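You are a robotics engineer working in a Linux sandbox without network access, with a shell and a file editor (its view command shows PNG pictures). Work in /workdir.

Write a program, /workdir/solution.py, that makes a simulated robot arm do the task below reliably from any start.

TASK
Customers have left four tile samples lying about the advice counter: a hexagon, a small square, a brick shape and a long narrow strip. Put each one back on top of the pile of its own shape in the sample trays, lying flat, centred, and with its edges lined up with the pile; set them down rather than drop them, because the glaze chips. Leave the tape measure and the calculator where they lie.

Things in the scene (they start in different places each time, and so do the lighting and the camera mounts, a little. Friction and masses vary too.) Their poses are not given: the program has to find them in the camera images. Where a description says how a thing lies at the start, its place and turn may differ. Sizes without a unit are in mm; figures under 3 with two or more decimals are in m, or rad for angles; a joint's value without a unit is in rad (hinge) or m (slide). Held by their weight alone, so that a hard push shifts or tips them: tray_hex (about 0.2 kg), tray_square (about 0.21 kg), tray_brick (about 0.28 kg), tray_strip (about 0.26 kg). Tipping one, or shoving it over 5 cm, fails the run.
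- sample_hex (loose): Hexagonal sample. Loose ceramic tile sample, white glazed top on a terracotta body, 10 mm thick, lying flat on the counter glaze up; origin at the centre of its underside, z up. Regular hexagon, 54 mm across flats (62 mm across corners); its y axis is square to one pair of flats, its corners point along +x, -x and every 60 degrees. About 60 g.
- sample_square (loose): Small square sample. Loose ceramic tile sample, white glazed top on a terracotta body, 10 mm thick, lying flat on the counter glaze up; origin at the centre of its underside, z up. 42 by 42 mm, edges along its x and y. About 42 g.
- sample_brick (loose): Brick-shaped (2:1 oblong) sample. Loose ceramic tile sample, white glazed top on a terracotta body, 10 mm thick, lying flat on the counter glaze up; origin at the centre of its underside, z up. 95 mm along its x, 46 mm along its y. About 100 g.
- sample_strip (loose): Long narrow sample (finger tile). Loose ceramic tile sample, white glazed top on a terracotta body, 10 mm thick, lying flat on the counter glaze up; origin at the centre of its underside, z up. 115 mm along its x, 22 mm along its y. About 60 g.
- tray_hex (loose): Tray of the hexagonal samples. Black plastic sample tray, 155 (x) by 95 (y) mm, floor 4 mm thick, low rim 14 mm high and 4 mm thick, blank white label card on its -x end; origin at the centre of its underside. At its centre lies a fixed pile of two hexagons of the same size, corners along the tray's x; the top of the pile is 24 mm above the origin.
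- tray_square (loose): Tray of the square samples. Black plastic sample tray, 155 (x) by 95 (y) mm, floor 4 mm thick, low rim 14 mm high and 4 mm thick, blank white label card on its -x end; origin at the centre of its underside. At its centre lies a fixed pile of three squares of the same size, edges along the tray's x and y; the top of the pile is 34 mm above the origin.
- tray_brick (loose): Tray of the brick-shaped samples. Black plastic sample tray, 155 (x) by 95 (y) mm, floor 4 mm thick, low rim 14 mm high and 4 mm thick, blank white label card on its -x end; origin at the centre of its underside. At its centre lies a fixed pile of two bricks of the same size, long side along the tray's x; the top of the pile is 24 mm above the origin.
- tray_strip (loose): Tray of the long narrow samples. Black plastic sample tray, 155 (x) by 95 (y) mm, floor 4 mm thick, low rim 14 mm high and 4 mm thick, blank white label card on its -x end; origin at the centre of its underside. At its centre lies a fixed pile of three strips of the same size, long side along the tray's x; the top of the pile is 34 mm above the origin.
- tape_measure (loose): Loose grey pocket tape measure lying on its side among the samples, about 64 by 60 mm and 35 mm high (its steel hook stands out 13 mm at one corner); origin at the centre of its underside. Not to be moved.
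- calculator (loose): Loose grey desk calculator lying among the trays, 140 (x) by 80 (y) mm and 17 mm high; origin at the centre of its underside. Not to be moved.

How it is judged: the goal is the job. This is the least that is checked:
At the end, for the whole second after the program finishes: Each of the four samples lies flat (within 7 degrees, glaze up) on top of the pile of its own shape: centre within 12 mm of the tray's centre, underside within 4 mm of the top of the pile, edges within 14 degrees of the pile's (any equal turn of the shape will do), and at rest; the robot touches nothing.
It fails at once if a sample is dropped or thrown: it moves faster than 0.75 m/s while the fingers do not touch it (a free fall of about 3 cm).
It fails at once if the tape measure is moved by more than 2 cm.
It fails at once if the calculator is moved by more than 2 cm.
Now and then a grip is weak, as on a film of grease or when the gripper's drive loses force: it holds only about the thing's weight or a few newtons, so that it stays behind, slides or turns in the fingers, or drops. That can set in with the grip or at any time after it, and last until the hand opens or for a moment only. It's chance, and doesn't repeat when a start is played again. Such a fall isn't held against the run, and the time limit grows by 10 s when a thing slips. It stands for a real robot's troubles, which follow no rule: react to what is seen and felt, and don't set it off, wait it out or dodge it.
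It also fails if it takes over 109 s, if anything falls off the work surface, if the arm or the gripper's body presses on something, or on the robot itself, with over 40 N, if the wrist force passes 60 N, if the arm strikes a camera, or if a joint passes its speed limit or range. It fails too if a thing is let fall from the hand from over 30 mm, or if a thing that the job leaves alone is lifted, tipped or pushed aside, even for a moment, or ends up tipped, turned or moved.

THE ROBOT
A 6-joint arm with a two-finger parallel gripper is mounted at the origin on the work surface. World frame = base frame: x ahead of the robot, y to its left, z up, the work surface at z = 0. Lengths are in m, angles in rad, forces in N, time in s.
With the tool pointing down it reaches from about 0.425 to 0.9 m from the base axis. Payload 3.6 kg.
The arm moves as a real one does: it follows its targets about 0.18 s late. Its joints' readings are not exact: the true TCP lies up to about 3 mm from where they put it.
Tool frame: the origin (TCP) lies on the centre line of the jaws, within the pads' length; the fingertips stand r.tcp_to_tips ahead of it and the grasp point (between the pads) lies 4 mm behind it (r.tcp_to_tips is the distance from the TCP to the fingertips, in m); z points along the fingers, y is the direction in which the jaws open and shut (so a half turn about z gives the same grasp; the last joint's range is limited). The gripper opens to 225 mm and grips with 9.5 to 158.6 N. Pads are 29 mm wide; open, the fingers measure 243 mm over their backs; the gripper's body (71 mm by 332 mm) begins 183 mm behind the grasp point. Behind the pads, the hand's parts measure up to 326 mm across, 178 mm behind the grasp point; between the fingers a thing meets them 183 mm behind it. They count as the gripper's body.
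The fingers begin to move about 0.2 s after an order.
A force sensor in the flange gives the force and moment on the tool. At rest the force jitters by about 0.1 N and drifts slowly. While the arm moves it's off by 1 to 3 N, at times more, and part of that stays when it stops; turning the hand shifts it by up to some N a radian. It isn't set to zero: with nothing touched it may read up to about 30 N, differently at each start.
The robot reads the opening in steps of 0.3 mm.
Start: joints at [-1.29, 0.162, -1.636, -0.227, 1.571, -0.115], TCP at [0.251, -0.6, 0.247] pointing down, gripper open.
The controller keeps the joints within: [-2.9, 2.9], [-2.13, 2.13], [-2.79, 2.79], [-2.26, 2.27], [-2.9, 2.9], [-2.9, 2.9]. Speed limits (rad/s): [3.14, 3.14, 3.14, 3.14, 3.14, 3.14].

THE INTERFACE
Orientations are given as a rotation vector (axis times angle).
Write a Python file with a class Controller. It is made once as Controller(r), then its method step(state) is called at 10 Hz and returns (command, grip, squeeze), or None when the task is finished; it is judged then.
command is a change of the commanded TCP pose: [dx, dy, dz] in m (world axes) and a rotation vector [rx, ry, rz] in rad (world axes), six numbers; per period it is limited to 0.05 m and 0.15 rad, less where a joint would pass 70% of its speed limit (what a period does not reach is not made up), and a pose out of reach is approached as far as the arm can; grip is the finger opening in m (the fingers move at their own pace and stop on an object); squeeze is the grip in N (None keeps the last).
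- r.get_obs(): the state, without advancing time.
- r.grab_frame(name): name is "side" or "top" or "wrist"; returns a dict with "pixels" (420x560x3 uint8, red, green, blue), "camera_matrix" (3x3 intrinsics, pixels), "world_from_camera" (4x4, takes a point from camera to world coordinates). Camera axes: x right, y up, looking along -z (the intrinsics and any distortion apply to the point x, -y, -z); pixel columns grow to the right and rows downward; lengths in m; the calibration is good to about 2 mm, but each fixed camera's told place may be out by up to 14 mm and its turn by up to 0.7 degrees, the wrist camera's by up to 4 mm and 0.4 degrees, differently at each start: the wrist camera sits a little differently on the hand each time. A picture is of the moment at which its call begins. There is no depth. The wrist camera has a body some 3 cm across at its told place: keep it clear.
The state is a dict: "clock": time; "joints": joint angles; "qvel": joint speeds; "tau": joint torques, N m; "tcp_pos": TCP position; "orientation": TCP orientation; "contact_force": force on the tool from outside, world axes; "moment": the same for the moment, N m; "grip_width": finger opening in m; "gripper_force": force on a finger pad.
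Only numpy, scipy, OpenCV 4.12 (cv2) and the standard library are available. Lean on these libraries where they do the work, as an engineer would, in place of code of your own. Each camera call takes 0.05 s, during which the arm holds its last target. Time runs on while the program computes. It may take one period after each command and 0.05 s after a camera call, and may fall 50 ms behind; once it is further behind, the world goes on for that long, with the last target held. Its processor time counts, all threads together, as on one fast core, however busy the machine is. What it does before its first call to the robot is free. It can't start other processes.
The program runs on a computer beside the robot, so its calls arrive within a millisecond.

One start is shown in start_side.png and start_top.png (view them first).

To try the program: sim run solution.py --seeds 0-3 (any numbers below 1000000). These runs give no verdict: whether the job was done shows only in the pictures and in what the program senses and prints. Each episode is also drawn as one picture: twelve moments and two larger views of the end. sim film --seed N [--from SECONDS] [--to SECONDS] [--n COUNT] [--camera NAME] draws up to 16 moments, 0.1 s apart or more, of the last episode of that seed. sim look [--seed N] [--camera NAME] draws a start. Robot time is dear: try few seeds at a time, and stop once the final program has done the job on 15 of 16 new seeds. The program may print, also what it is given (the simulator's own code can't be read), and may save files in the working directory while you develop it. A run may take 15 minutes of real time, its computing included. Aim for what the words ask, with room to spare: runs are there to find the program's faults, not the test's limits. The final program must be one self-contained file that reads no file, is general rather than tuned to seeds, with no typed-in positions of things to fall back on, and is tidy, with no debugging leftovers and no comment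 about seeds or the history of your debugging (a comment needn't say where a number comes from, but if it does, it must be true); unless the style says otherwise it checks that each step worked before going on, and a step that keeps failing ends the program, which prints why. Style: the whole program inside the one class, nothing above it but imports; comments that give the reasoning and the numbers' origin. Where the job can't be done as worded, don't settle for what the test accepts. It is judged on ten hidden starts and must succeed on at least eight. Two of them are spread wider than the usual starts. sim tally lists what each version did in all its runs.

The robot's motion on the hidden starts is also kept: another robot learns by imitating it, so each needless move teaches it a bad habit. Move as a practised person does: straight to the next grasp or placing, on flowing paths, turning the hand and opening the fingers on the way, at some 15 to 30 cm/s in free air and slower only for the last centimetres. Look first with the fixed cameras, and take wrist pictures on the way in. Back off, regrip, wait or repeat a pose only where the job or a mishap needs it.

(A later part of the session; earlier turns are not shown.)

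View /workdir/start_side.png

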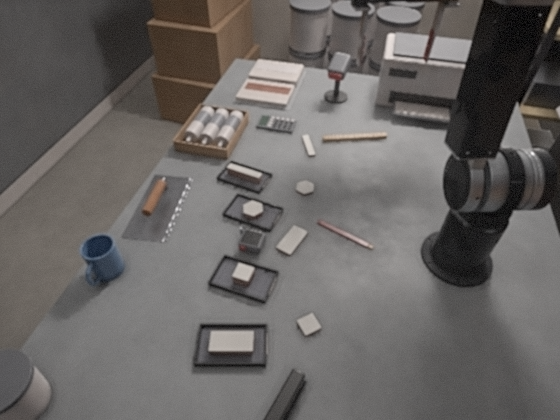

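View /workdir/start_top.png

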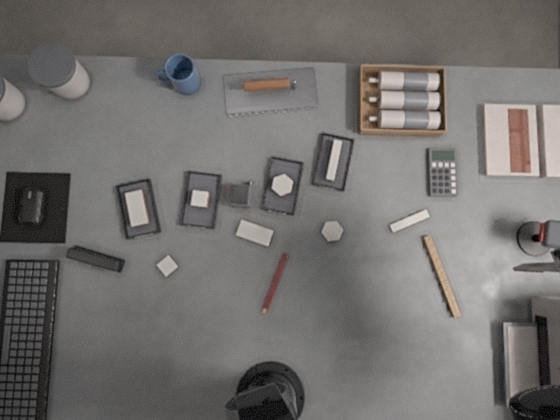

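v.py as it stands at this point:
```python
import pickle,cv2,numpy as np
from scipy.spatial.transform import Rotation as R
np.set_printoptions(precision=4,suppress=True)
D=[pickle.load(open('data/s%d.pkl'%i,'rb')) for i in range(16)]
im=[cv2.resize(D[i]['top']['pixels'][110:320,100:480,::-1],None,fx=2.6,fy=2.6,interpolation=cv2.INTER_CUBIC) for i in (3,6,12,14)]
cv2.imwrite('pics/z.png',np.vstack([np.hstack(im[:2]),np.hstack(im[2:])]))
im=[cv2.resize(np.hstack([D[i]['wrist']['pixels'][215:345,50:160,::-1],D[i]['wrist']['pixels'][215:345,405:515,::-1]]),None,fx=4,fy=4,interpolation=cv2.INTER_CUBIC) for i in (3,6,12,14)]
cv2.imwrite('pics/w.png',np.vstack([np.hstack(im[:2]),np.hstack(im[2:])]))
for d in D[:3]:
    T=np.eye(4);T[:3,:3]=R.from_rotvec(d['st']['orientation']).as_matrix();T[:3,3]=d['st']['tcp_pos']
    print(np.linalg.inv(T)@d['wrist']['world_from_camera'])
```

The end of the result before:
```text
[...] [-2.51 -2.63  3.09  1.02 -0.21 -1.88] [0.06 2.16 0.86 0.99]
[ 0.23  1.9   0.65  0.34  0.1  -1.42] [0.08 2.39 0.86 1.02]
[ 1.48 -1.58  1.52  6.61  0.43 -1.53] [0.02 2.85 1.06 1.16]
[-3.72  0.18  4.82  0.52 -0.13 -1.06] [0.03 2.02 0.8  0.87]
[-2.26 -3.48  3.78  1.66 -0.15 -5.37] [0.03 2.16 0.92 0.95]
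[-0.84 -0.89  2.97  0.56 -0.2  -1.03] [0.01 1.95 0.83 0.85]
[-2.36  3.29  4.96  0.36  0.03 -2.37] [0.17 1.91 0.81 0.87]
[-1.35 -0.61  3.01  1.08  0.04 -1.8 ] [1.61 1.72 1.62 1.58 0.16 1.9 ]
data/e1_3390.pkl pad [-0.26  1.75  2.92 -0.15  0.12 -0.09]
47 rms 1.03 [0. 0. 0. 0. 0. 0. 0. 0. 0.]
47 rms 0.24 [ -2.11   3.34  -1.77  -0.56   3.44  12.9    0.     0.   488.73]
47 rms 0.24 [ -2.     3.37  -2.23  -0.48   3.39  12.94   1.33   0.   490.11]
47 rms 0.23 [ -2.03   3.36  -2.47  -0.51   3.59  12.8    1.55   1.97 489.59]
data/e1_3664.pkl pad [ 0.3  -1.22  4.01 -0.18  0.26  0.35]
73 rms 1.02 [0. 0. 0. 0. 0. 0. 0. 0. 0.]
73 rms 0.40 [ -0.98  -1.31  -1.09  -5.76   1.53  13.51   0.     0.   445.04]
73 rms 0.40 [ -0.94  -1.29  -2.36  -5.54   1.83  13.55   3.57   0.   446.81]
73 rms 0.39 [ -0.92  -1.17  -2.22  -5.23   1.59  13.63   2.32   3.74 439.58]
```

```bash
cd /workdir; cat > solution.py <<'E'
from itertools import permutations
from types import SimpleNamespace as Record

import cv2
import numpy as np
from scipy.optimize import least_squares
from scipy.spatial.transform import Rotation


class Controller:
    """Puts four loose tile samples back on the piles of their own shapes.

    The top camera gives the layout, to within about 3 cm. Each trip of the hand is one arch
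    (rise, cross, descend, overlapping in time), whose end is corrected on the way in by fitting
    the known outlines to wrist pictures. A sample is set down by feel and then checked by eye;
    one that slips out of the fingers is looked for and picked up again.

    Units are m, rad, s and N. A tile's pose is a 4x4 frame at the centre of its glazed face.
    The hand's pose is a 4x4 frame or, for motion, the vector (x, y, z, tilt x, tilt y, yaw).
    The job is written as generators: each `yield` lets one control period pass.
    """

    class Failure(Exception):
        """A step keeps failing, so the job ends."""

    class Dropped(Exception):
        """The sample has left the fingers."""

    # From the task: length, width, number of equal turns, height of the pile's top.
    SHAPES = {"hexagon": (0.0624, 0.054, 6, 0.024), "square": (0.042, 0.042, 4, 0.034),
              "brick": (0.095, 0.046, 2, 0.024), "strip": (0.115, 0.022, 2, 0.034)}
    THICK = 0.010
    TRAY_HALF = np.array([0.0775, 0.0475])
    TRAY_FLOOR, RIM_WIDTH, RIM_TOP = 0.004, 0.004, 0.014
    CLUTTER_TOP = 0.035     # the tape measure, the taller of the two things to leave alone
    PAD_HALF = 0.0145
    FINGER = 0.011          # 9 mm thick by the task's figures, and seen to thicken upwards

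    PERIOD = 0.1
    SPEED, TURN_RATE = 0.27, 1.1    # in free air; the interface allows 1.5 rad/s
    CRUISE = 0.085          # TCP height: a held tile passes some 3 cm over a full pile (44 mm)
    MIN_RADIUS = 0.44       # the arm's reach begins at about 0.425
    # The arm is so stiff that meeting the counter at 5 mm/s gave 60 N, so the fingertips stay
    # just over the stated 3 mm error of the TCP above the tile's underside.
    TIP_GAP = 0.0033
    CREEP = 0.003           # meeting a pile at this speed gave under 10 N
    SQUEEZE = 20.0          # twenty times the heaviest sample's weight
    TRIES = 5

    EDGE_BIAS = 0.45        # px by which a glazed face looks too large, measured in wrist pictures
    DOWN = np.diag([1.0, -1.0, -1.0, 1.0])
    # How far a fit may stray from its starting pose (x, y, z, then turns about them; 0: fixed).
    FLAT = np.array([0.01, 0.01, 0, 0, 0, 0.2])
    FREE = np.array([0.01, 0.01, 0.02, 0.3, 0.3, 0.2])
    IN_JAWS = np.array([0.003, 0, 0.003, 0, 0.1, 0])    # flat pads leave these three motions

    def __init__(self, r):
        cv2.setNumThreads(1)
        self.r = r
        self.shapes = {name: self.make_shape(*size) for name, size in self.SHAPES.items()}
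        self.samples, self.piles = {}, {}
        self.held = None
        self.moves, self.time = [], 0.0
        self.forces = []
        self.grip, self.squeeze = None, self.SQUEEZE
        self.job = self.run()

    def step(self, state):
        self.state = state
        self.forces.append(state["contact_force"][2])
        try:
            next(self.job)
        except StopIteration:
            return None
        except self.Failure as why:
            print(f"Stopped at {state['clock']:.1f} s: {why}")
            return None
        return self.advance(), self.grip, self.squeeze

    # ------------------------------------------------------------------ the job

    def run(self):
        self.command = self.to_vector(self.hand())
        self.velocity = np.zeros(6)
        self.grip = self.state["grip_width"]
        self.calibrate_wrist()
        yield from self.survey()
        while waiting := [s for s in self.samples.values() if not s.done]:
            sample = self.next_sample(waiting)
            if sample.lost:
                yield from self.find_again(sample)
                if self.check_seated(sample):
                    continue
            sample.tries += 1
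            if sample.tries > self.TRIES:
                raise self.Failure(f"the {sample.name} is not on its pile after {self.TRIES} tries")
            try:
                if (yield from self.pick(sample)):
                    yield from self.place(sample)
            except self.Dropped:
                self.note_drop(sample)
        self.add_move(self.upward(self.CRUISE - self.goal()[2]))
        yield from self.arrive()
        print(f"All four samples are on their piles after {self.state['clock']:.1f} s.")

    def next_sample(self, waiting):
        """Mishaps first, as a stray tile may lie in the way; else the shortest empty travel."""
        strays = [s for s in waiting if s.lost or s.tries]
        if strays:
            return min(strays, key=lambda s: self.range_to(s.pose))

        def empty_travel(order):
            starts = [self.command[:2]] + [self.piles[s.name].pose[:2, 3] for s in order]
            return sum(np.linalg.norm(s.pose[:2, 3] - p) for s, p in zip(order, starts))
        return min(permutations(waiting), key=empty_travel)[0]

    def pick(self, sample):
        """Go to the sample and grip it. False if it was not where it was expected."""
        grasp = self.choose_grasp(sample)
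        # Where the height rests on sight alone, the last 5 mm are felt for.
        margin = 0.0 if sample.level else 0.005
        seen = []

        def aim():
            return self.to_vector(sample.pose @ grasp.frame) + self.upward(margin)

        def observe(view):
            if self.sight(view, sample):
                seen.append(sample.range)
            self.sight_others(view, sample)
            return min(seen, default=np.inf) < 0.2

        if not (yield from self.arch(aim, [0.17, 0.07, 0.015], observe, grasp.opening)):
            print(f"The {sample.name} is not where it was.")
            sample.lost = True
            return False
        if margin:
            if (yield from self.feel_down(self.goal()[2] - margin, margin, 0.0)):
                self.add_move(self.upward(0.002))
                yield from self.arrive()
        # The fingers need 0.3 s to reach the tile, in which the arm covers its last 3 mm.
        yield from self.arrive(0.003)
        self.grip, self.squeeze = grasp.width - 0.010, self.SQUEEZE
        for _ in range(12):
            yield
            if self.state["grip_width"] < grasp.width + 0.002 and self.state["gripper_force"] > 1:
                break
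        if abs(self.state["grip_width"] - grasp.width) > 0.004:
            print(f"The fingers did not close on the {sample.name}'s sides.")
            yield from self.release(grasp.opening)
            sample.lost = True
            return False
        self.take_hold(sample, grasp)
        return True

    def take_hold(self, sample, grasp):
        """Note how the sample sits in the hand: the jaws have centred it and squared it up."""
        self.command[:3] = self.state["tcp_pos"]    # at rest, so any offset between them goes
        view = self.wrist_view()
        slide = (np.linalg.inv(view.hand) @ sample.pose @ grasp.frame)[:3, 3] * [1, 0, 1]
        seat = self.frame(slide) @ np.linalg.inv(grasp.frame)
        tight = self.FLAT * 0.1
        found = self.fit([self.unmasked(view)], sample.shape, view.hand @ seat, tight, (2.5, 2))
        if found.score > 0.6:
            seat = np.linalg.inv(view.hand) @ found.pose
        self.held = Record(sample=sample, grasp=grasp, seat=seat, sure=sample.level)

    def place(self, sample):
        """Carry the held sample to its pile, set it down and check how it lies."""
        pile, held = self.piles[sample.name], self.held
        turn = self.choose_turn(pile, held.seat, self.command[5])[1]

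        def touching():
            return self.to_vector(pile.pose @ turn @ np.linalg.inv(held.seat))

        def margin():
            # Pile contact came within 0.5 mm of the reckoned height in trials; a tile that has
            # slid can hang lower by up to its 6 mm of overlap with the pads.
            return 0.001 if held.sure else 0.006

        def aim():
            return touching() + self.upward(margin())

        def observe(view):
            self.watch_held(view)
            self.sight(view, pile)
            self.sight_others(view, pile)
            return pile.range < 0.2

        if not (yield from self.arch(aim, [0.16, 0.10, 0.05], observe)):
            # The held tile hid the pile all the way in: stand back so that it shows ahead.
            aside = self.goal() - self.along_hand(0.10)
            yield from self.go(aside)
            if not (yield from self.arch(aim, [np.inf, 0.05], observe)):
                raise self.Failure(f"the wrist camera cannot find the {sample.name} pile")
        yield from self.feel_down(touching()[2], margin(), 0.002 if held.sure else 0.004)
        self.held = None
        yield from self.release(held.grasp.width + 0.016)

        view = self.wrist_view()
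        expected = self.laid_flat(view.hand @ held.seat, pile.pose[2, 3] + self.THICK)
        found = self.track(self.unmasked(view), sample.shape, expected, 0.004)
        sample.pose, sample.level = (found.pose if found else expected), True
        sample.lost = not found
        self.check_seated(sample)

    def check_seated(self, sample):
        """Done if on top of its pile within 4 mm and 3.5 degrees: over twice the eye's error."""
        offset = np.linalg.inv(self.piles[sample.name].pose) @ sample.pose
        off_centre = np.linalg.norm(offset[:2, 3])
        askew = abs(self.wrap(self.yaw(offset), sample.shape.turn))
        on_top = not sample.lost and sample.level and abs(offset[2, 3] - self.THICK) < 0.002
        sample.done = on_top and off_centre < 0.004 and askew < np.radians(3.5)
        if on_top:
            print(f"The {sample.name} lies on its pile, {off_centre * 1000:.1f} mm off centre and "
                  f"{np.degrees(askew):.1f} degrees askew.")
        return sample.done

    def release(self, opening):
        """Open the fingers until they are clear of the tile (1 s at most)."""
        self.grip = opening
        for _ in range(10):
            yield
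            if self.state["grip_width"] > opening - 0.010 and self.state["gripper_force"] < 1:
                return

    def feel_down(self, expected, above, below):
        """Creep from `above` the expected height to `below` it; True if stopped by contact."""
        creeping = False
        for _ in range(100):
            if not creeping and self.time_left() < 0.15:
                creeping = True
                depth = self.goal()[2] - (expected - below)
                self.add_move(self.upward(-depth), depth / self.CREEP + 0.1, ramp=0.1)
            height = self.state["tcp_pos"][2] - expected
            # The sensor drifts, so only a rise counts. It is off by up to 3 N while the arm
            # moves fast, and by some 0.3 N while it creeps.
            push = self.forces[-1] - np.median(self.forces[-6:-1])
            if push > (1.3 if height < above + 0.0005 else 6.0):
                # The target is ahead of the arm: take it back to where the arm has stopped.
                self.moves.clear()
                self.add_move(self.upward(self.state["tcp_pos"][2] - self.command[2]), 0.1)
                return True
            if creeping and not self.moves and height < 0.001 - below:
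                break
            self.check_hold()
            yield
        return False

    # ------------------------------------------------------------------ slips

    def check_hold(self):
        """The fingers are told to shut 10 mm past the tile, so they close in if it goes."""
        if self.held:
            if self.state["grip_width"] < self.held.grasp.width - 0.004:
                raise self.Dropped
            if self.state["gripper_force"] < 0.7 * self.SQUEEZE and self.velocity.any():
                self.squeeze = 3 * self.SQUEEZE     # the grip is fading: ask for more

    def watch_held(self, view):
        """Follow the tile if it has slid or tipped between the pads."""
        held, view = self.held, self.unmasked(view)
        shape, before = held.sample.shape, view.hand @ held.seat
        found = self.fit([view], shape, before, self.IN_JAWS, (6, 3, 2), view.hand[:3, :3])
        shift = (self.project(view, self.apply(found.pose, shape.corners))
                 - self.project(view, self.apply(before, shape.corners)))
        if found.score > 0.7 and np.abs(shift).max() > 1.2:
            print(f"The {held.sample.name} has shifted in the fingers.")
            held.seat, held.sure = np.linalg.inv(view.hand) @ found.pose, False
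        elif found.score < 0.35:
            held.sure = False

    def note_drop(self, sample):
        """Stop, and mark the sample, and any placed one that it may have hit, to be looked for."""
        print(f"The {sample.name} slipped out at {self.state['clock']:.1f} s.")
        sample.pose = self.laid_flat(self.hand() @ self.held.seat, self.THICK)
        sample.lost, self.held = True, None
        self.brake()
        for other in self.samples.values():
            if other.done and self.range_to(other.pose) < 0.10:
                other.done, other.lost = False, True

    def find_again(self, sample):
        """Look down on where the sample should be, and work out how it lies now."""
        shape, spot = sample.shape, sample.pose[:2, 3]
        self.grip = max(self.grip, shape.width + 0.04)
        views, found = [], None
        # Stand back a little, so that the spot shows beyond the fingertips. The further
        # standpoints give a second view for depth, then a wider one.
        for back, side, height, radius in ((0.03, 0, 0.10, 0.11), (0.05, 0.08, 0.10, 0.13),
                                           (0.05, -0.08, 0.16, 0.2), (-0.05, 0, 0.24, 0.25)):
            stand = np.r_[spot, height, 0, 0, self.command[5]] - self.along_hand(back, side)
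            stand[:2] *= max(1.0, self.MIN_RADIUS / np.linalg.norm(stand[:2]))
            yield from self.go(stand)
            view = self.wrist_view()
            for pile in self.piles.values():
                if not self.samples[pile.name].done and pile.name != sample.name:
                    self.sight(view, pile)
            fresh = self.find_stray(view, sample, spot, radius)
            if not fresh:
                continue
            if found and np.linalg.norm((fresh.pose - found.pose)[:2, 3]) < 0.02:
                views.append(view)
                found = self.fit(views, shape, found.pose, self.FREE, (6, 4, 3, 2))
            else:
                views, found = [view], fresh
            spot = found.pose[:2, 3]
            flat = self.settled(views, sample, found)
            if flat or (len(views) > 1 and found.score > 0.55):
                sample.pose, sample.level = (flat or found).pose, bool(flat)
                sample.views, sample.lost, sample.range = views, False, 0.0
                return
        raise self.Failure(f"the {sample.name} is not to be seen, glaze up, near where it fell")

    def find_stray(self, view, sample, spot, radius):
        """The best match near the spot, at any height and tilt, that is not the bare pile."""
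        shape, pile = sample.shape, self.piles[sample.name]
        bare = self.project(view, self.apply(pile.pose, shape.corners))
        matches = []
        for z in (self.THICK, pile.pose[2, 3] + self.THICK):
            for pose in self.search(view, shape, np.r_[spot, z], radius, shape.yaws, 4):
                found = self.fit([view], shape, pose, self.FREE, (6, 4, 3, 2))
                if found.score < 0.55 or found.visible < 0.7 or found.pose[2, 2] < 0.75:
                    continue
                corners = self.project(view, self.apply(found.pose, shape.corners))
                apart = np.linalg.norm(corners[:, None] - bare, axis=2).min(axis=1).max()
                rise = found.pose[2, 3] - pile.pose[2, 3]
                if -0.005 < found.pose[2, 3] < 0.07 and (apart > 6 or rise > self.THICK / 2):
                    matches.append(found)
        return max(matches, key=lambda found: found.score, default=None)

    def settled(self, views, sample, found):
        """The fit with the tile flat on what lies under it, if the pictures agree with that."""
        under = self.known_height(self.apply(found.pose, sample.shape.corners * 0.3), sample)
        top = np.median(under) + self.THICK
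        corners = self.apply(found.pose, sample.shape.corners)
        if np.ptp(corners[:, 2]) > 0.006 or abs(found.pose[2, 3] - top) > 0.007:
            return None
        flat = self.fit(views, sample.shape, self.laid_flat(found.pose, top), self.FLAT, (4, 2))
        return flat if flat.score > found.score - 0.12 else None

    # ------------------------------------------------------------------ choosing grasps

    def choose_grasp(self, sample):
        """The grasp with room for both fingers that needs the least turning of the hand."""
        shape, pile = sample.shape, self.piles[sample.name]
        depth = self.THICK - self.TIP_GAP - self.r.tcp_to_tips
        options = []
        for side, normal in enumerate(shape.side_normals):
            width = 2 * normal @ shape.corners[side]
            spare = np.linalg.norm(shape.corners[side] - shape.corners[side - 1]) if \
                shape.length > 0.08 and width < 0.08 else 0.0
            slides = (0.0, -0.015, 0.015, -0.03, 0.03) if spare else (0.0,)
            for slide in slides:
                frame = (self.frame(yaw=np.arctan2(normal[1], normal[0]) + np.pi / 2)
                         @ self.frame([slide, 0, -depth]) @ self.DOWN)
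                hand = sample.pose @ frame
                goal = self.to_vector(hand)
                # Costs are in rad of turning. A grip across the length, off the middle or
                # with one finger lower than the other is a last resort.
                cost = (self.turning_cost(goal, self.command[5])
                        + self.choose_turn(pile, np.linalg.inv(frame), goal[5])[0]
                        + 6 * (width > 0.08) + 120 * abs(slide) + 15 * abs(hand[2, 1]))
                for gap, penalty in ((0.008, 0.0), (0.0045, 2.0)):
                    crowding = self.crowding(sample, hand, width, gap)
                    options.append(Record(frame=frame, width=width, opening=width + 2 * gap,
                                          cost=cost + penalty + 60 * crowding))
        return min(options, key=lambda option: option.cost)

    def choose_turn(self, pile, seat, yaw):
        """(cost, frame on the pile's top) for the equal turn of the shape that suits best."""
        frames = [self.frame([0, 0, self.THICK], yaw=angle)
                  for angle in np.arange(0, 2 * np.pi - 0.01, pile.shape.turn)]
        costs = [self.turning_cost(self.to_vector(pile.pose @ f @ np.linalg.inv(seat)), yaw)
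                 for f in frames]
        return min(costs), frames[int(np.argmin(costs))]

    def turning_cost(self, goal, yaw):
        """The last joint is near 0 when the hand's x points away from the base; there the wrist
        camera also looks towards the trays. 2.5 rad keeps inside the joint's range of 2.9."""
        joint = abs(goal[5] - np.arctan2(goal[1], goal[0]))
        return abs(goal[5] - yaw) + 0.6 * joint + 100 * (joint > 2.5)

    def crowding(self, sample, hand, width, gap):
        """Share of the ground under the open fingers, 3 mm to spare, that is above their tips."""
        across = width / 2 + np.linspace(0.003, gap + self.FINGER + 0.003, 9)
        x, y = np.meshgrid(np.linspace(-1, 1, 13) * (self.PAD_HALF + 0.003), np.r_[across, -across])
        tips = self.apply(hand, np.c_[x.ravel(), y.ravel(), np.full(x.size, self.r.tcp_to_tips)])
        on_map = tips[:, :2] - self.map_error(sample.pose)
        cells = np.rint((on_map - self.clutter.origin) / self.clutter.cell).astype(int)
        cells = np.clip(cells, 0, np.array(self.clutter.mask.shape[::-1]) - 1)
        clutter = self.clutter.mask[cells[:, 1], cells[:, 0]] * self.CLUTTER_TOP
        return np.mean(np.maximum(self.known_height(tips, sample), clutter) > tips[:, 2] - 0.001)

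    def known_height(self, points, but):
        """Height, under each point, of the trays, the piles and the samples other than `but`."""
        height = np.zeros(len(points))
        for pile in self.piles.values():
            local = self.apply(np.linalg.inv(pile.pose @ pile.tray), points)
            inside = (self.TRAY_HALF - np.abs(local[:, :2])).min(axis=1)
            tray = np.where(inside > self.RIM_WIDTH, self.TRAY_FLOOR, self.RIM_TOP)
            height = np.maximum(height, tray * (inside > 0))
        for tile in self.tiles():
            if tile is not but:
                local = self.apply(np.linalg.inv(tile.pose), points)
                beyond = np.sum((local[:, None] - tile.shape.corners) * tile.shape.side_normals, 2)
                height = np.maximum(height, tile.pose[2, 3] * (beyond.max(axis=1) < 0))
        return height

    # ------------------------------------------------------------------ motion

    def arch(self, aim, ranges, observe, opening=None):
        """Rise, cross and start down to aim(), taking a wrist picture at each of the ranges.

        observe(view) may change aim() and says whether the target is known well enough to go
        down on. Returns True with the descent under way, or False, still at cruising height.
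        """
        level = np.array([1, 1, 0, 1, 1, 1])
        rise = self.CRUISE - self.goal()[2]
        if rise > 0.001:
            self.add_move(self.upward(rise))
            # The crossing starts so gently that the rest of the rise is over within 1 cm of it.
            while self.command[2] + self.velocity[2] * self.PERIOD < self.CRUISE - 0.045:
                self.check_hold()
                yield
        if opening:
            self.grip = opening
        crossing = self.add_move((aim() - self.goal()) * level + self.upward(min(rise, 0)))
        ranges, ready, descending, extra_looks = list(ranges), False, False, 3
        while not descending or (ranges and self.moves):
            to_go = crossing.start + crossing.duration - self.time
            distance = np.linalg.norm((aim()[:2] - self.state["tcp_pos"][:2]))
            due = ranges and distance < ranges[0]
            if not due and not ready and not self.moves:
                if not extra_looks:
                    return False
                extra_looks, due = extra_looks - 1, True
            if due:
                ranges = [r for r in ranges if r < distance]
                ready = observe(self.wrist_view()) or ready
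                change = (aim() - self.goal()) * (1 if descending else level)
                self.add_move(change, max(self.timing(change)[0], to_go - 0.2))
                to_go = max(to_go, self.timing(change)[0] - 0.2)
                crossing = Record(start=self.time, duration=to_go)
            fingers_set = not opening or abs(self.state["grip_width"] - opening) < 0.05
            if ready and fingers_set and not descending and to_go < 0.4:
                descending = True
                drop = self.upward(aim()[2] - self.goal()[2])
                self.add_move(drop, self.timing(drop)[0] + 0.15)
            self.check_hold()
            yield
        return True

    def go(self, target):
        """Move to a pose in free air, rising clear first, and wait until the arm is there."""
        if self.goal()[2] < self.CRUISE - 0.001:
            self.add_move(self.upward(target[2] - self.goal()[2]))
            while self.command[2] < self.CRUISE - 0.03:
                yield
        self.add_move(target - self.goal())
        yield from self.arrive(0.01)

    def arrive(self, within=0.002):
        """Wait until the plan has run out and the arm, which lags, has caught up (1 s at most)."""
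        while self.moves:
            self.check_hold()
            yield
        for _ in range(10):
            if np.linalg.norm(self.state["tcp_pos"] - self.command[:3]) < within:
                return
            yield

    def timing(self, change):
        """(duration, ramp) of a move: up to 0.5 s to gather speed, less for a short one."""
        steady = max(np.linalg.norm(change[:3]) / self.SPEED,
                     np.linalg.norm(change[3:]) / self.TURN_RATE)
        ramp = np.clip(np.sqrt(0.4 * steady), 0.15, 0.5)
        return max(steady, ramp) + ramp, ramp

    def add_move(self, change, duration=None, ramp=None):
        """Start a smooth move now. Moves add up, so overlapping ones blend into a curve."""
        natural, natural_ramp = self.timing(change)
        duration = duration or natural
        ramp = ramp or min(natural_ramp * duration / natural, duration / 2)
        # A straight line may cut inside the arm's reach; bow it outwards just enough.
        start, bow = self.goal()[:2], np.zeros(6)
        share = np.linspace(0.1, 0.9, 9)
        line = start + share[:, None] * change[:2]
        allowed = min(self.MIN_RADIUS, np.linalg.norm(start), np.linalg.norm(start + change[:2]))
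        short = np.max((allowed - np.linalg.norm(line, axis=1)) / (4 * share * (1 - share)))
        if short > 0.002:
            bow[:2] = short * line[4] / np.linalg.norm(line[4])
        move = Record(start=self.time, duration=duration, ramp=ramp, change=change, bow=bow)
        self.moves.append(move)
        return move

    def brake(self):
        """Give up the plan and run out of speed in 0.2 s: the second half of a short move."""
        self.moves = [Record(start=self.time - 0.2, duration=0.4, ramp=0.2, bow=np.zeros(6),
                             change=self.velocity * [0.2, 0.2, 0.2 * (self.velocity[2] > 0),
                                                     0.2, 0.2, 0.2])]

    @staticmethod
    def covered(move, time):
        """Displacement of a move by the given time; its speed rises and falls as a half cosine."""
        def run_up(t):
            t = max(t, 0.0)
            if t >= move.ramp:
                return t - move.ramp / 2
            return t / 2 - move.ramp / (2 * np.pi) * np.sin(np.pi * t / move.ramp)
        steady = move.duration - move.ramp
        share = (run_up(time - move.start) - run_up(time - move.start - steady)) / steady
        return share * move.change + 4 * share * (1 - share) * move.bow

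    def goal(self):
        """Where the moves under way will end."""
        return self.command + sum(m.change - self.covered(m, self.time) for m in self.moves)

    def time_left(self):
        return max((m.start + m.duration - self.time for m in self.moves), default=0.0)

    def advance(self):
        """One period of the moves under way, as a command for the robot."""
        then = self.time + self.PERIOD
        change = sum((self.covered(m, then) - self.covered(m, self.time) for m in self.moves),
                     np.zeros(6))
        turn = self.attitude(self.command + change) * self.attitude(self.command).inv()
        self.command, self.velocity, self.time = self.command + change, change / self.PERIOD, then
        self.moves = [m for m in self.moves if m.start + m.duration > then + 1e-6]
        return np.r_[change[:3], turn.as_rotvec()]

    # ------------------------------------------------------------------ the scene

    def survey(self):
        """Find each shape's pile and sample with the top camera; the side one fills any gap."""
        for camera in ("top", "side", "top", "side"):
            view = self.make_view(self.r.grab_frame(camera))
            for name in self.shapes:
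                if name not in self.samples or name not in self.piles:
                    self.survey_shape(view, name)
            if camera == "top":
                top = view
            if len(self.tiles()) == 2 * len(self.shapes):
                self.clutter = self.map_clutter(top)
                return
            yield
        missing = ([f"{name} sample" for name in self.shapes if name not in self.samples]
                   + [f"{name} pile" for name in self.shapes if name not in self.piles])
        raise self.Failure("the fixed cameras do not show the " + ", ".join(missing))

    def survey_shape(self, view, name):
        """Of the matches within the arm's reach, the pile is the one that has a rim round it."""
        shape = self.shapes[name]
        loose, stacked = [], []
        for pose in self.search(view, shape, [0.52, 0, 0.02], (0.36, 0.68), shape.yaws, 7):
            if not 0.34 < np.linalg.norm(pose[:2, 3]) < 0.93:
                continue
            pile = self.fit([view], shape, self.along_ray(view, pose, shape.pile), self.FLAT)
            rim, tray = self.find_rim(view, shape, pile.pose)
            if rim > 0.5 and pile.score > 0.55:
                stacked.append((pile.score + rim / 2, pile.pose, tray))
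            elif rim <= 0.5:
                start = self.along_ray(view, pile.pose, self.THICK)
                sample = self.fit([view], shape, start, self.FLAT)
                if sample.score > 0.7:
                    loose.append((sample.score, sample.pose))
        common = dict(name=name, shape=shape, range=np.inf, error=None, level=True)
        if stacked and name not in self.piles:
            _, pose, tray = max(stacked, key=lambda match: match[0])
            self.piles[name] = Record(pose=pose, mapped=pose, tray=tray, **common)
        if loose and name not in self.samples:
            _, pose = max(loose, key=lambda match: match[0])
            self.samples[name] = Record(pose=pose, mapped=pose, done=False, lost=False, tries=0,
                                        views=[], **common)

    def find_rim(self, view, shape, pose):
        """(share of a tray's rim that shows as a dark line round the pose, the tray's turn)."""
        rim = self.make_shape(*(2 * self.TRAY_HALF - self.RIM_WIDTH), 2, 0)
        across = np.array([-0.012, -0.004, -0.002, 0, 0.002, 0.004, 0.012])
        probes = rim.points[:, None] + across[:, None] * rim.normals[:, None]
        options = []
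        for angle in np.arange(0, np.pi - 0.01, shape.turn):
            tray = self.frame([0, 0, self.RIM_TOP - pose[2, 3]], yaw=angle)
            grey = self.read(view.grey, self.project(view, self.apply(pose @ tray, probes)))
            dark = grey[:, 1:-1].min(axis=1) < 0.82 * grey[:, -1]
            options.append((dark @ rim.weights, tray))
        return max(options, key=lambda option: option[0])

    def map_clutter(self, view):
        """Mask of whatever else stands out from the counter, in brightness or in colour."""
        clutter = Record(origin=np.array([0.1, -0.75]), cell=0.0025)
        plan = self.rectify(view, view.pixels, clutter.origin, self.THICK, clutter.cell, (340, 600))
        plan = cv2.GaussianBlur(plan, (0, 0), 0.8)
        # A median over 15 cm takes out the things and keeps the slow changes of the lighting.
        counter = cv2.medianBlur(plan, 61).astype(np.float32)
        contrast = np.abs(plan - counter).max(axis=2) / (counter.mean(axis=2) + 1)
        sharp = cv2.morphologyEx(plan, cv2.MORPH_GRADIENT, np.ones((3, 3))).max(axis=2)
        sharp = cv2.dilate((sharp > 0.13 * counter.mean(axis=2)).astype(np.uint8), np.ones((3, 3)))
        mask = ((contrast > 0.13) & (sharp > 0)).astype(np.uint8)
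        mask = cv2.morphologyEx(mask, cv2.MORPH_CLOSE, np.ones((7, 7)))
        # Samples and trays are reckoned from their poses; rub them out, with 8 mm of shadow.
        tray = self.make_shape(*(2 * self.TRAY_HALF), 2, 0)
        outlines = ([self.apply(s.pose, s.shape.corners) for s in self.samples.values()]
                    + [self.apply(p.pose @ p.tray, tray.corners) for p in self.piles.values()])
        for outline in outlines:
            cells = np.rint((outline[:, :2] - clutter.origin) / clutter.cell).astype(np.int32)
            cv2.fillConvexPoly(mask, cells, 0)
            cv2.polylines(mask, [cells], True, 0, 6)
        clutter.mask = mask
        return clutter

    def tiles(self):
        return [*self.samples.values(), *self.piles.values()]

    def map_error(self, pose):
        """The fixed camera's error near a pose, from the tiles that the wrist camera has seen."""
        known = [tile for tile in self.tiles() if tile.error is not None]
        if not known:
            return np.zeros(2)
        weights = [1 / (np.sum((t.mapped - pose)[:2, 3] ** 2) + 0.002) ** 2 for t in known]
        return np.average([tile.error for tile in known], axis=0, weights=weights)

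    def sight(self, view, tile):
        """Update a tile's pose from a wrist picture; False if it is not seen well."""
        if tile.level:
            # The fixed camera may be out by 14 mm and by 0.7 degrees at 1.2 m: 3 cm in all.
            found = self.track(view, tile.shape, tile.pose, 0.034 if np.isinf(tile.range) else 0.008)
        else:
            found = self.fit(tile.views + [view], tile.shape, tile.pose, self.FREE, (4, 3, 2))
            found = found if found.score > 0.5 else None
        if not found:
            return False
        first = np.isinf(tile.range)
        tile.pose, tile.range = found.pose, self.range_to(found.pose)
        if first:
            tile.error = (tile.pose - tile.mapped)[:2, 3]
            for other in self.tiles():
                if np.isinf(other.range):
                    other.pose = self.frame([*self.map_error(other.mapped), 0]) @ other.mapped
        return True

    def sight_others(self, view, target):
        """Improve on the two nearest tiles still in play, if this picture is their closest yet."""
        others = [t for t in self.tiles() if t is not target and not self.samples[t.name].done
                  and not getattr(t, "tries", 0) and self.range_to(t.pose) < min(t.range, 0.3)]
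        for tile in sorted(others, key=lambda t: self.range_to(t.pose))[:2]:
            self.sight(view, tile)

    # ------------------------------------------------------------------ pictures

    def calibrate_wrist(self):
        """Correct the wrist camera's told place (out by up to 4 mm) from the red pads it sees."""
        shot = self.r.grab_frame("wrist")
        self.told_mount = np.linalg.inv(self.hand()) @ shot["world_from_camera"]
        pixels = shot["pixels"].astype(np.float32)
        red = cv2.GaussianBlur(pixels[..., 0] - pixels[..., 1], (0, 0), 0.7)
        # The red faces as measured in wrist pictures: 26.4 mm wide and 3 mm thick, from some
        # 10 cm behind the TCP to 4.5 mm ahead of it. Rows: point, outward normal, tangent.
        half, rows = self.state["grip_width"] / 2, []
        for sign in (-1, 1):
            rows += [([x, sign * half, 0.0045], [0, 0, 1], [1, 0, 0])
                     for x in np.linspace(-0.009, 0.009, 10)]
            for z in np.linspace(-0.085, -0.005, 20):
                rows += [([-0.0132, sign * half, z], [-1, 0, 0], [0, 0, 1]),
                         ([0.0132, sign * (half + 0.003), z], [1, 0, 0], [0, 0, 1])]
        points, normals, tangents = np.array(rows, float).transpose(1, 0, 2)

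        def seen_from(shift):
            return self.camera(shot["camera_matrix"], self.frame(shift) @ self.told_mount)

        shift = np.zeros(3)
        for reach in (9, 4, 2.5):
            edge = self.find_edges(seen_from(shift), red, points, normals, tangents, reach)
            result = least_squares(
                lambda s: np.sum((self.project(seen_from(s), points) - edge.at) * edge.normals, 1),
                shift, loss="soft_l1", f_scale=0.5, x_scale=0.001)
            shift = result.x
        trusted = np.median(np.abs(result.fun)) < 1 and np.linalg.norm(shift) < 0.010
        self.mount = self.frame(shift * trusted) @ self.told_mount

    def wrist_view(self):
        """A wrist picture, with the hand and what it holds masked out."""
        shot = self.r.grab_frame("wrist")
        hand = shot["world_from_camera"] @ np.linalg.inv(self.told_mount)
        view = self.make_view({**shot, "world_from_camera": hand @ self.mount})
        view.hand = hand
        view.clear[325:] = 0    # the gripper's body fills the rows below
        half = self.state["grip_width"] / 2
        # In the pictures a finger thickens from 9 mm at its tip to 3 cm at its root.
        solids = [[[x, sign * (half + y), z] for x in (-self.PAD_HALF, self.PAD_HALF)
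                   for z, back in ((self.r.tcp_to_tips, 0.009), (-0.18, 0.03)) for y in (0, back)]
                  for sign in (-1, 1)]
        if self.held:
            corners = self.held.sample.shape.corners
            solids.append(self.apply(self.held.seat, np.r_[corners, corners - [0, 0, self.THICK]]))
        for solid in solids:
            hull = cv2.convexHull(np.rint(self.project(view, self.apply(hand, solid))).astype(np.int32))
            cv2.fillConvexPoly(view.clear, hull, 0)
            cv2.polylines(view.clear, [hull], True, 0, 6)
        return view

    def make_view(self, shot):
        view = self.camera(shot["camera_matrix"], shot["world_from_camera"])
        view.pixels = shot["pixels"]
        # Leaving out red sets the white glaze off best from the terracotta sides.
        green_blue = cv2.transform(view.pixels.astype(np.float32), np.array([[0, 0.5, 0.5]]))
        view.grey = cv2.GaussianBlur(green_blue, (0, 0), 0.6)
        view.clear = np.zeros(view.grey.shape, np.uint8)
        view.clear[3:-3, 3:-3] = 1
        return view

    def camera(self, intrinsics, pose):
        return Record(matrix=intrinsics @ np.linalg.inv(pose @ self.DOWN)[:3], centre=pose[:3, 3],
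                      focal=intrinsics[0, 0])

    @staticmethod
    def unmasked(view):
        """The same picture, for looking at a tile that lies between the fingers."""
        return Record(**{**vars(view), "clear": np.ones_like(view.clear)})

    def track(self, view, shape, pose, radius):
        """Fit of a flat tile within `radius` of its expected pose, or None."""
        expected = self.project(view, self.apply(pose, shape.points))
        visible = self.read(view.clear, expected[None])[0] @ shape.weights
        if visible < (0.8 if radius > 0.01 else 0.45):      # a wide search needs more to go on
            return None
        yaws = self.yaw(pose) + np.array([0, -0.05, 0.05])
        for start in self.search(view, shape, pose[:3, 3], radius, yaws, 1):
            found = self.fit([view], shape, start, self.FLAT)
            if found.score > 0.6 and found.pinned:
                return found
        return None

    def search(self, view, shape, centre, half, yaws, count):
        """The `count` best flat poses about a centre, by the fall in brightness across each side.

        Relative falls are used, and capped, so that shade, glare and black rims change little.
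        """
        cell = max(0.002, (view.centre[2] - centre[2]) / view.focal)
        nx, ny = 2 * np.ceil(np.broadcast_to(half, 2) / cell).astype(int) + 1
        border = int(shape.length * 0.56 / cell) + 2
        first = np.array(centre[:2]) - np.array([nx - 1, ny - 1]) / 2 * cell
        grid = (first - border * cell, centre[2], cell, (nx + 2 * border, ny + 2 * border))
        plan = np.log(self.rectify(view, view.grey, *grid) + 10)
        clear = self.rectify(view, view.clear, *grid)
        gx, gy = (cv2.Sobel(plan, cv2.CV_32F, dx, 1 - dx, scale=0.25) * clear for dx in (1, 0))
        best, best_yaw = np.zeros((ny, nx), np.float32), np.zeros((ny, nx), np.float32)
        for yaw in yaws:
            turn = self.frame(yaw=yaw)
            probes = np.rint(self.apply(turn, shape.probes)[..., :2] / cell).astype(int) + border
            total = np.zeros_like(best)
            for (ax, ay, _), side in zip(self.apply(turn, shape.side_normals), probes):
                fall = cv2.addWeighted(gx, -ax, gy, -ay, 0)
                fall = cv2.blur(np.clip(fall, 0, 0.2, out=fall), (2, 2))
                for x, y in side:
                    total += fall[y:y + ny, x:x + nx]
            best_yaw[total > best] = yaw
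            np.maximum(best, total, out=best)
        poses = []
        for _ in range(count):
            _, peak, _, (x, y) = cv2.minMaxLoc(best)
            if peak <= 0:
                break
            poses.append(self.frame([*(first + np.array([x, y]) * cell), centre[2]],
                                    yaw=float(best_yaw[y, x])))
            cv2.circle(best, (x, y), int(0.015 / cell), 0, -1)
        return poses

    def fit(self, views, shape, pose, leeway, reaches=(4, 2.5, 2), axes=None):
        """Fit a tile's outline to the edges in the pictures, looking `reaches` px either side.

        `leeway` applies along `axes` (the tile's own by default). The score is the share of the
        visible outline that has an edge on it; `pinned` says that these edges fix both x and y.
        """
        free = leeway > 0
        pivot = self.frame(pose[:3, 3])
        pivot[:3, :3] = pose[:3, :3] if axes is None else axes
        from_pivot = np.linalg.inv(pivot) @ pose

        def moved(x):
            change = np.zeros(6)
            change[free] = x * leeway[free]
            return pivot @ self.frame(change[:3], change[3:]) @ from_pivot

        def residuals(x, edges):
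            points = self.apply(moved(x), shape.points)
            misses = [(np.sum((self.project(view, points) - edge.at) * edge.normals, 1)
                       + self.EDGE_BIAS)[edge.good] for view, edge in zip(views, edges)]
            return np.concatenate([*misses, x])

        x = np.zeros(free.sum())
        for reach in reaches:
            edges = [self.tile_edges(view, shape, moved(x), reach) for view in views]
            x = least_squares(residuals, x, args=(edges,), loss="soft_l1", f_scale=0.4,
                              max_nfev=5).x
        scores, visible = [], []
        for view in views:
            edge = self.tile_edges(view, shape, moved(x), 2)
            agree = edge.good * np.exp(-0.5 * ((edge.offset - self.EDGE_BIAS) / 0.8) ** 2)
            visible.append(edge.visible @ shape.weights)
            scores.append(agree @ shape.weights / max(visible[-1], 0.3))
        spread = np.linalg.eigvalsh((edge.normals.T * agree) @ edge.normals)
        return Record(pose=moved(x), score=np.mean(scores), visible=min(visible),
                      pinned=spread[0] > 3)

    def tile_edges(self, view, shape, pose, reach):
        turn = pose[:3, :3].T
        edge = self.find_edges(view, view.grey, self.apply(pose, shape.points),
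                               shape.normals @ turn, shape.tangents @ turn, reach)
        edge.visible = self.read(view.clear, edge.at[None])[0] > 0
        edge.good = edge.visible & (edge.fall > 0.05 * edge.level)      # clear of the noise
        return edge

    def find_edges(self, view, image, points, normals, tangents, reach):
        """For each point of an outline, the steepest outward fall of the image within reach."""
        at = self.project(view, points)
        along = self.project(view, points + 0.001 * tangents) - at
        out = along[:, ::-1] * [-1, 1] / np.linalg.norm(along, axis=1, keepdims=True)
        out *= np.sign(np.sum(out * (self.project(view, points + 0.001 * normals) - at), 1))[:, None]
        steps = np.arange(-reach - 1.5, reach + 1.6, 0.5)
        profile = self.read(image, at[:, None] + steps[:, None] * out[:, None])
        fall, steps = profile[:, :-4] - profile[:, 4:], steps[2:-2]
        # Of two like edges take the nearer; a parabola then places it between the steps.
        peak = np.argmax(fall[:, 1:-1] * (1 - 0.4 * (steps[1:-1] / reach) ** 2), axis=1) + 1
        rows = np.arange(len(peak))
        before, top, after = (fall[rows, peak + k] for k in (-1, 0, 1))
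        vertex = 0.5 * (after - before) / np.maximum(2 * top - before - after, 1e-3)
        offset = steps[peak] + 0.5 * np.clip(vertex, -1, 1)
        return Record(at=at + offset[:, None] * out, normals=out, offset=offset, fall=top,
                      level=profile[rows, peak])

    @staticmethod
    def rectify(view, image, origin, z, cell, size):
        """The picture redrawn as a plan of the level plane at height z (columns x, rows y)."""
        plane = np.array([[cell, 0, origin[0]], [0, cell, origin[1]], [0, 0, z], [0, 0, 1]])
        return cv2.warpPerspective(image, view.matrix @ plane, tuple(map(int, size)),
                                   flags=cv2.INTER_LINEAR | cv2.WARP_INVERSE_MAP)

    @staticmethod
    def read(image, at):
        return cv2.remap(image, at.astype(np.float32), None, cv2.INTER_LINEAR)

    @staticmethod
    def project(view, points):
        seen = points @ view.matrix[:, :3].T + view.matrix[:, 3]
        return seen[..., :2] / seen[..., 2:]

    # ------------------------------------------------------------------ geometry

    @staticmethod
    def make_shape(length, width, turns, pile):
        """An outline, with points every 5 mm for fitting and six to a side for searching."""
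        if turns == 6:
            angles = np.arange(6) * np.pi / 3
            corners = np.c_[np.cos(angles), np.sin(angles), np.zeros(6)] * length / 2
        else:
            corners = np.array([[1, -1, 0], [1, 1, 0], [-1, 1, 0], [-1, -1, 0]]) * [length, width, 0] / 2
        sides = np.roll(corners, -1, axis=0) - corners
        lengths = np.linalg.norm(sides, axis=1)
        tangents = sides / lengths[:, None]
        normals = np.cross(tangents, [0, 0, 1])
        counts = np.maximum(5, lengths / 0.005).astype(int)
        points = [corner + np.linspace(0.004, size - 0.004, count)[:, None] * tangent
                  for corner, size, count, tangent in zip(corners, lengths, counts, tangents)]
        turn = 2 * np.pi / turns
        return Record(length=length, width=width, turn=turn, pile=pile, corners=corners,
                      side_normals=normals, side_lengths=lengths, points=np.vstack(points),
                      normals=np.repeat(normals, counts, 0), tangents=np.repeat(tangents, counts, 0),
                      # Sides count alike, however short, or a ruler would pass for the strip.
                      weights=np.repeat(1 / counts / len(counts), counts),
                      probes=corners[:, None] + np.linspace(0.15, 0.85, 6)[:, None] * sides[:, None],
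                      # From one trial turn to the next the corners move by 4 mm.
                      yaws=np.arange(0, turn, 0.008 / length))

    @staticmethod
    def frame(position=(0, 0, 0), rotvec=None, yaw=0.0):
        pose = np.eye(4)
        pose[:3, :3] = cv2.Rodrigues(np.array([0, 0, yaw] if rotvec is None else rotvec, float))[0]
        pose[:3, 3] = position
        return pose

    @staticmethod
    def apply(pose, points):
        return np.asarray(points) @ pose[:3, :3].T + pose[:3, 3]

    @staticmethod
    def yaw(pose):
        return np.arctan2(pose[1, 0] - pose[0, 1], pose[0, 0] + pose[1, 1])

    @staticmethod
    def wrap(angle, period=2 * np.pi):
        return (angle + period / 2) % period - period / 2

    @staticmethod
    def upward(height):
        return np.array([0, 0, height, 0, 0, 0], float)

    @staticmethod
    def attitude(vector):
        return Rotation.from_rotvec([*vector[3:5], 0]) * Rotation.from_rotvec([0, 0, vector[5]])

    def to_vector(self, hand):
        """A hand frame as a vector, its yaw within half a turn of the bearing from the base."""
        upright = hand @ self.DOWN
        bearing = np.arctan2(hand[1, 3], hand[0, 3])
        yaw = bearing + self.wrap(self.yaw(upright) - bearing)
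        tilt = Rotation.from_matrix((upright @ self.frame(yaw=-yaw))[:3, :3]).as_rotvec()
        return np.r_[hand[:3, 3], tilt[:2], yaw]

    def laid_flat(self, pose, z):
        return self.frame([*pose[:2, 3], z], yaw=self.yaw(pose))

    def along_ray(self, view, pose, z):
        """The flat pose at height z that the camera would see at the same spot."""
        ray = pose[:3, 3] - view.centre
        return self.frame(view.centre + ray * (z - view.centre[2]) / ray[2], yaw=self.yaw(pose))

    def along_hand(self, ahead, left=0.0):
        """A level step along the hand's x (towards the top of the wrist picture) and across it."""
        return np.r_[self.apply(self.frame(yaw=self.command[5]), [ahead, left, 0]), 0, 0, 0]

    def hand(self):
        return self.frame(self.state["tcp_pos"], self.state["orientation"])

    def range_to(self, pose):
        return np.linalg.norm(pose[:2, 3] - self.state["tcp_pos"][:2])
E
cat > off.py <<'E'
import pickle,time,numpy as np,cv2,sys
from solution import Controller
np.set_printoptions(precision=1,suppress=True,linewidth=200)
class R:
    tcp_to_tips=.008
    def __init__(s,d):s.d=d;s.calls=[]
    def grab_frame(s,n):s.calls.append(n);return s.d[n]
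ims=[]
for i in range(16):
    d=pickle.load(open('data/s%d.pkl'%i,'rb'));r=R(d);c=Controller(r);c.state=d['st']
    c.command=c.to_vector(c.hand());t=time.process_time();c.calibrate_wrist();t1=time.process_time()
    try: list(c.survey())
    except c.Failure as e: print(i,e);continue
    t2=time.process_time()
    gs={k:c.choose_grasp(s) for k,s in c.samples.items()}
    print(i,r.calls,'%.2f %.2f %.3f'%(t1-t,t2-t1,(time.process_time()-t2)/4),(c.mount-c.told_mount)[:3,3]*1e3,{k:(round(g.cost,1),round((g.opening-g.width)*500,1),round(g.width*1e3)) for k,g in gs.items()})
    v=c.make_view(d['top']);cl=c.clutter
    im=c.rectify(v,v.pixels,cl.origin,.01,cl.cell,(340,600))[...,::-1].copy();im[cl.mask>0,2]=255
    px=lambda p:np.rint((p[:,:2]-cl.origin)/cl.cell).astype(np.int32)
    for t in c.tiles(): cv2.polylines(im,[px(c.apply(t.pose,t.shape.corners))],True,(0,255,0) if hasattr(t,'done') else (255,0,0))
    for k,g in gs.items():
        for sg in(-1,1):
            cv2.polylines(im,[px(c.apply(c.samples[k].pose@g.frame,np.array([[x,sg*(g.opening/2+y),0] for x,y in((-.0145,0),(.0145,0),(.0145,.01),(-.0145,.01))])))],True,(0,255,255))
    ims.append(np.ascontiguousarray(im[60:540,50:290].transpose(1,0,2)[::-1,::-1]))
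cv2.imwrite('pics/z.png',np.vstack([np.hstack(ims[i*4:i*4+4]) for i in range(len(ims)//4)]))
E
python3 off.py
```

View /workdir/pics/z.png

```text
0 ['wrist', 'top'] 0.01 0.49 0.013 [-0.4 -1.4  0.4] {'hexagon': (np.float64(1.4), np.float64(8.0), 54), 'square': (np.float64(2.0), np.float64(8.0), 42), 'brick': (np.float64(2.7), np.float64(8.0), 46), 'strip': (np.float64(5.1), np.float64(8.0), 22)}
1 ['wrist', 'top'] 0.01 0.49 0.014 [-1.   1.7 -0.7] {'hexagon': (np.float64(2.3), np.float64(8.0), 54), 'square': (np.float64(2.1), np.float64(8.0), 42), 'brick': (np.float64(2.0), np.float64(8.0), 46), 'strip': (np.float64(2.2), np.float64(8.0), 22)}
2 ['wrist', 'top'] 0.01 0.45 0.013 [ 0.1 -1.  -1.7] {'hexagon': (np.float64(3.5), np.float64(8.0), 54), 'square': (np.float64(4.4), np.float64(8.0), 42), 'brick': (np.float64(3.6), np.float64(8.0), 46), 'strip': (np.float64(7.8), np.float64(8.0), 115)}
3 ['wrist', 'top'] 0.01 0.44 0.014 [-2.8 -0.3  0.8] {'hexagon': (np.float64(1.9), np.float64(8.0), 54), 'square': (np.float64(3.0), np.float64(8.0), 42), 'brick': (np.float64(4.6), np.float64(8.0), 46), 'strip': (np.float64(1.8), np.float64(8.0), 22)}
4 ['wrist', 'top'] 0.01 0.46 0.015 [-3.1 -1.5 -4.1] {'hexagon': (np.float64(1.4), np.float64(8.0), 54), 'square': (np.float64(1.5), np.float64(8.0), 42), 'brick': (np.float64(4.0), np.float64(8.0), 46), 'strip': (np.float64(4.4), np.float64(8.0), 22)}
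5 ['wrist', 'top'] 0.01 0.52 0.015 [-5.7 -1.6 -2. ] {'hexagon': (np.float64(1.0), np.float64(8.0), 54), 'square': (np.float64(2.3), np.float64(8.0), 42), 'brick': (np.float64(3.6), np.float64(8.0), 46), 'strip': (np.float64(2.6), np.float64(8.0), 22)}
6 ['wrist', 'top'] 0.01 0.49 0.015 [-2.2 -2.2  2. ] {'hexagon': (np.float64(1.3), np.float64(8.0), 54), 'square': (np.float64(1.8), np.float64(8.0), 42), 'brick': (np.float64(2.2), np.float64(8.0), 46), 'strip': (np.float64(1.7), np.float64(8.0), 22)}
7 ['wrist', 'top'] 0.01 0.45 0.014 [-2.2 -0.1  0.2] {'hexagon': (np.float64(2.8), np.float64(8.0), 54), 'square': (np.float64(1.5), np.float64(8.0), 42), 'brick': (np.float64(2.1), np.float64(8.0), 46), 'strip': (np.float64(5.7), np.float64(8.0), 22)}
8 ['wrist', 'top'] 0.01 0.46 0.014 [-1.9  0.3  0.2] {'hexagon': (np.float64(2.7), np.float64(8.0), 54), 'square': (np.float64(2.9), np.float64(8.0), 42), 'brick': (np.float64(2.1), np.float64(8.0), 46), 'strip': (np.float64(3.6), np.float64(8.0), 22)}
9 ['wrist', 'top'] 0.01 0.46 0.013 [-3.2 -2.7 -0.4] {'hexagon': (np.float64(2.3), np.float64(8.0), 54), 'square': (np.float64(2.0), np.float64(8.0), 42), 'brick': (np.float64(4.8), np.float64(8.0), 46), 'strip': (np.float64(3.4), np.float64(8.0), 22)}
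10 ['wrist', 'top'] 0.01 0.47 0.015 [-0.6  1.9 -2.8] {'hexagon': (np.float64(1.7), np.float64(8.0), 54), 'square': (np.float64(1.8), np.float64(8.0), 42), 'brick': (np.float64(5.4), np.float64(8.0), 46), 'strip': (np.float64(1.7), np.float64(8.0), 22)}
11 ['wrist', 'top'] 0.01 0.47 0.014 [ 0.5 -3.3 -2.1] {'hexagon': (np.float64(1.8), np.float64(8.0), 54), 'square': (np.float64(1.5), np.float64(8.0), 42), 'brick': (np.float64(2.0), np.float64(8.0), 46), 'strip': (np.float64(4.2), np.float64(8.0), 22)}
12 ['wrist', 'top'] 0.01 0.50 0.014 [-4.4  0.1  1.3] {'hexagon': (np.float64(2.2), np.float64(8.0), 54), 'square': (np.float64(1.9), np.float64(8.0), 42), 'brick': (np.float64(2.6), np.float64(8.0), 46), 'strip': (np.float64(2.2), np.float64(8.0), 22)}
13 ['wrist', 'top'] 0.01 0.45 0.014 [-3.  -2.9  0.8] {'hexagon': (np.float64(2.0), np.float64(8.0), 54), 'square': (np.float64(2.4), np.float64(8.0), 42), 'brick': (np.float64(2.0), np.float64(8.0), 46), 'strip': (np.float64(3.0), np.float64(8.0), 22)}
14 ['wrist', 'top'] 0.01 0.48 0.014 [-1.5 -0.9 -0.5] {'hexagon': (np.float64(1.5), np.float64(8.0), 54), 'square': (np.float64(2.1), np.float64(8.0), 42), 'brick': (np.float64(2.4), np.float64(8.0), 46), 'strip': (np.float64(5.4), np.float64(8.0), 22)}
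15 ['wrist', 'top'] 0.01 0.48 0.014 [-2.9  3.5  1.5] {'hexagon': (np.float64(1.5), np.float64(8.0), 54), 'square': (np.float64(1.6), np.float64(8.0), 42), 'brick': (np.float64(1.7), np.float64(8.0), 46), 'strip': (np.float64(4.7), np.float64(8.0), 22)}
```

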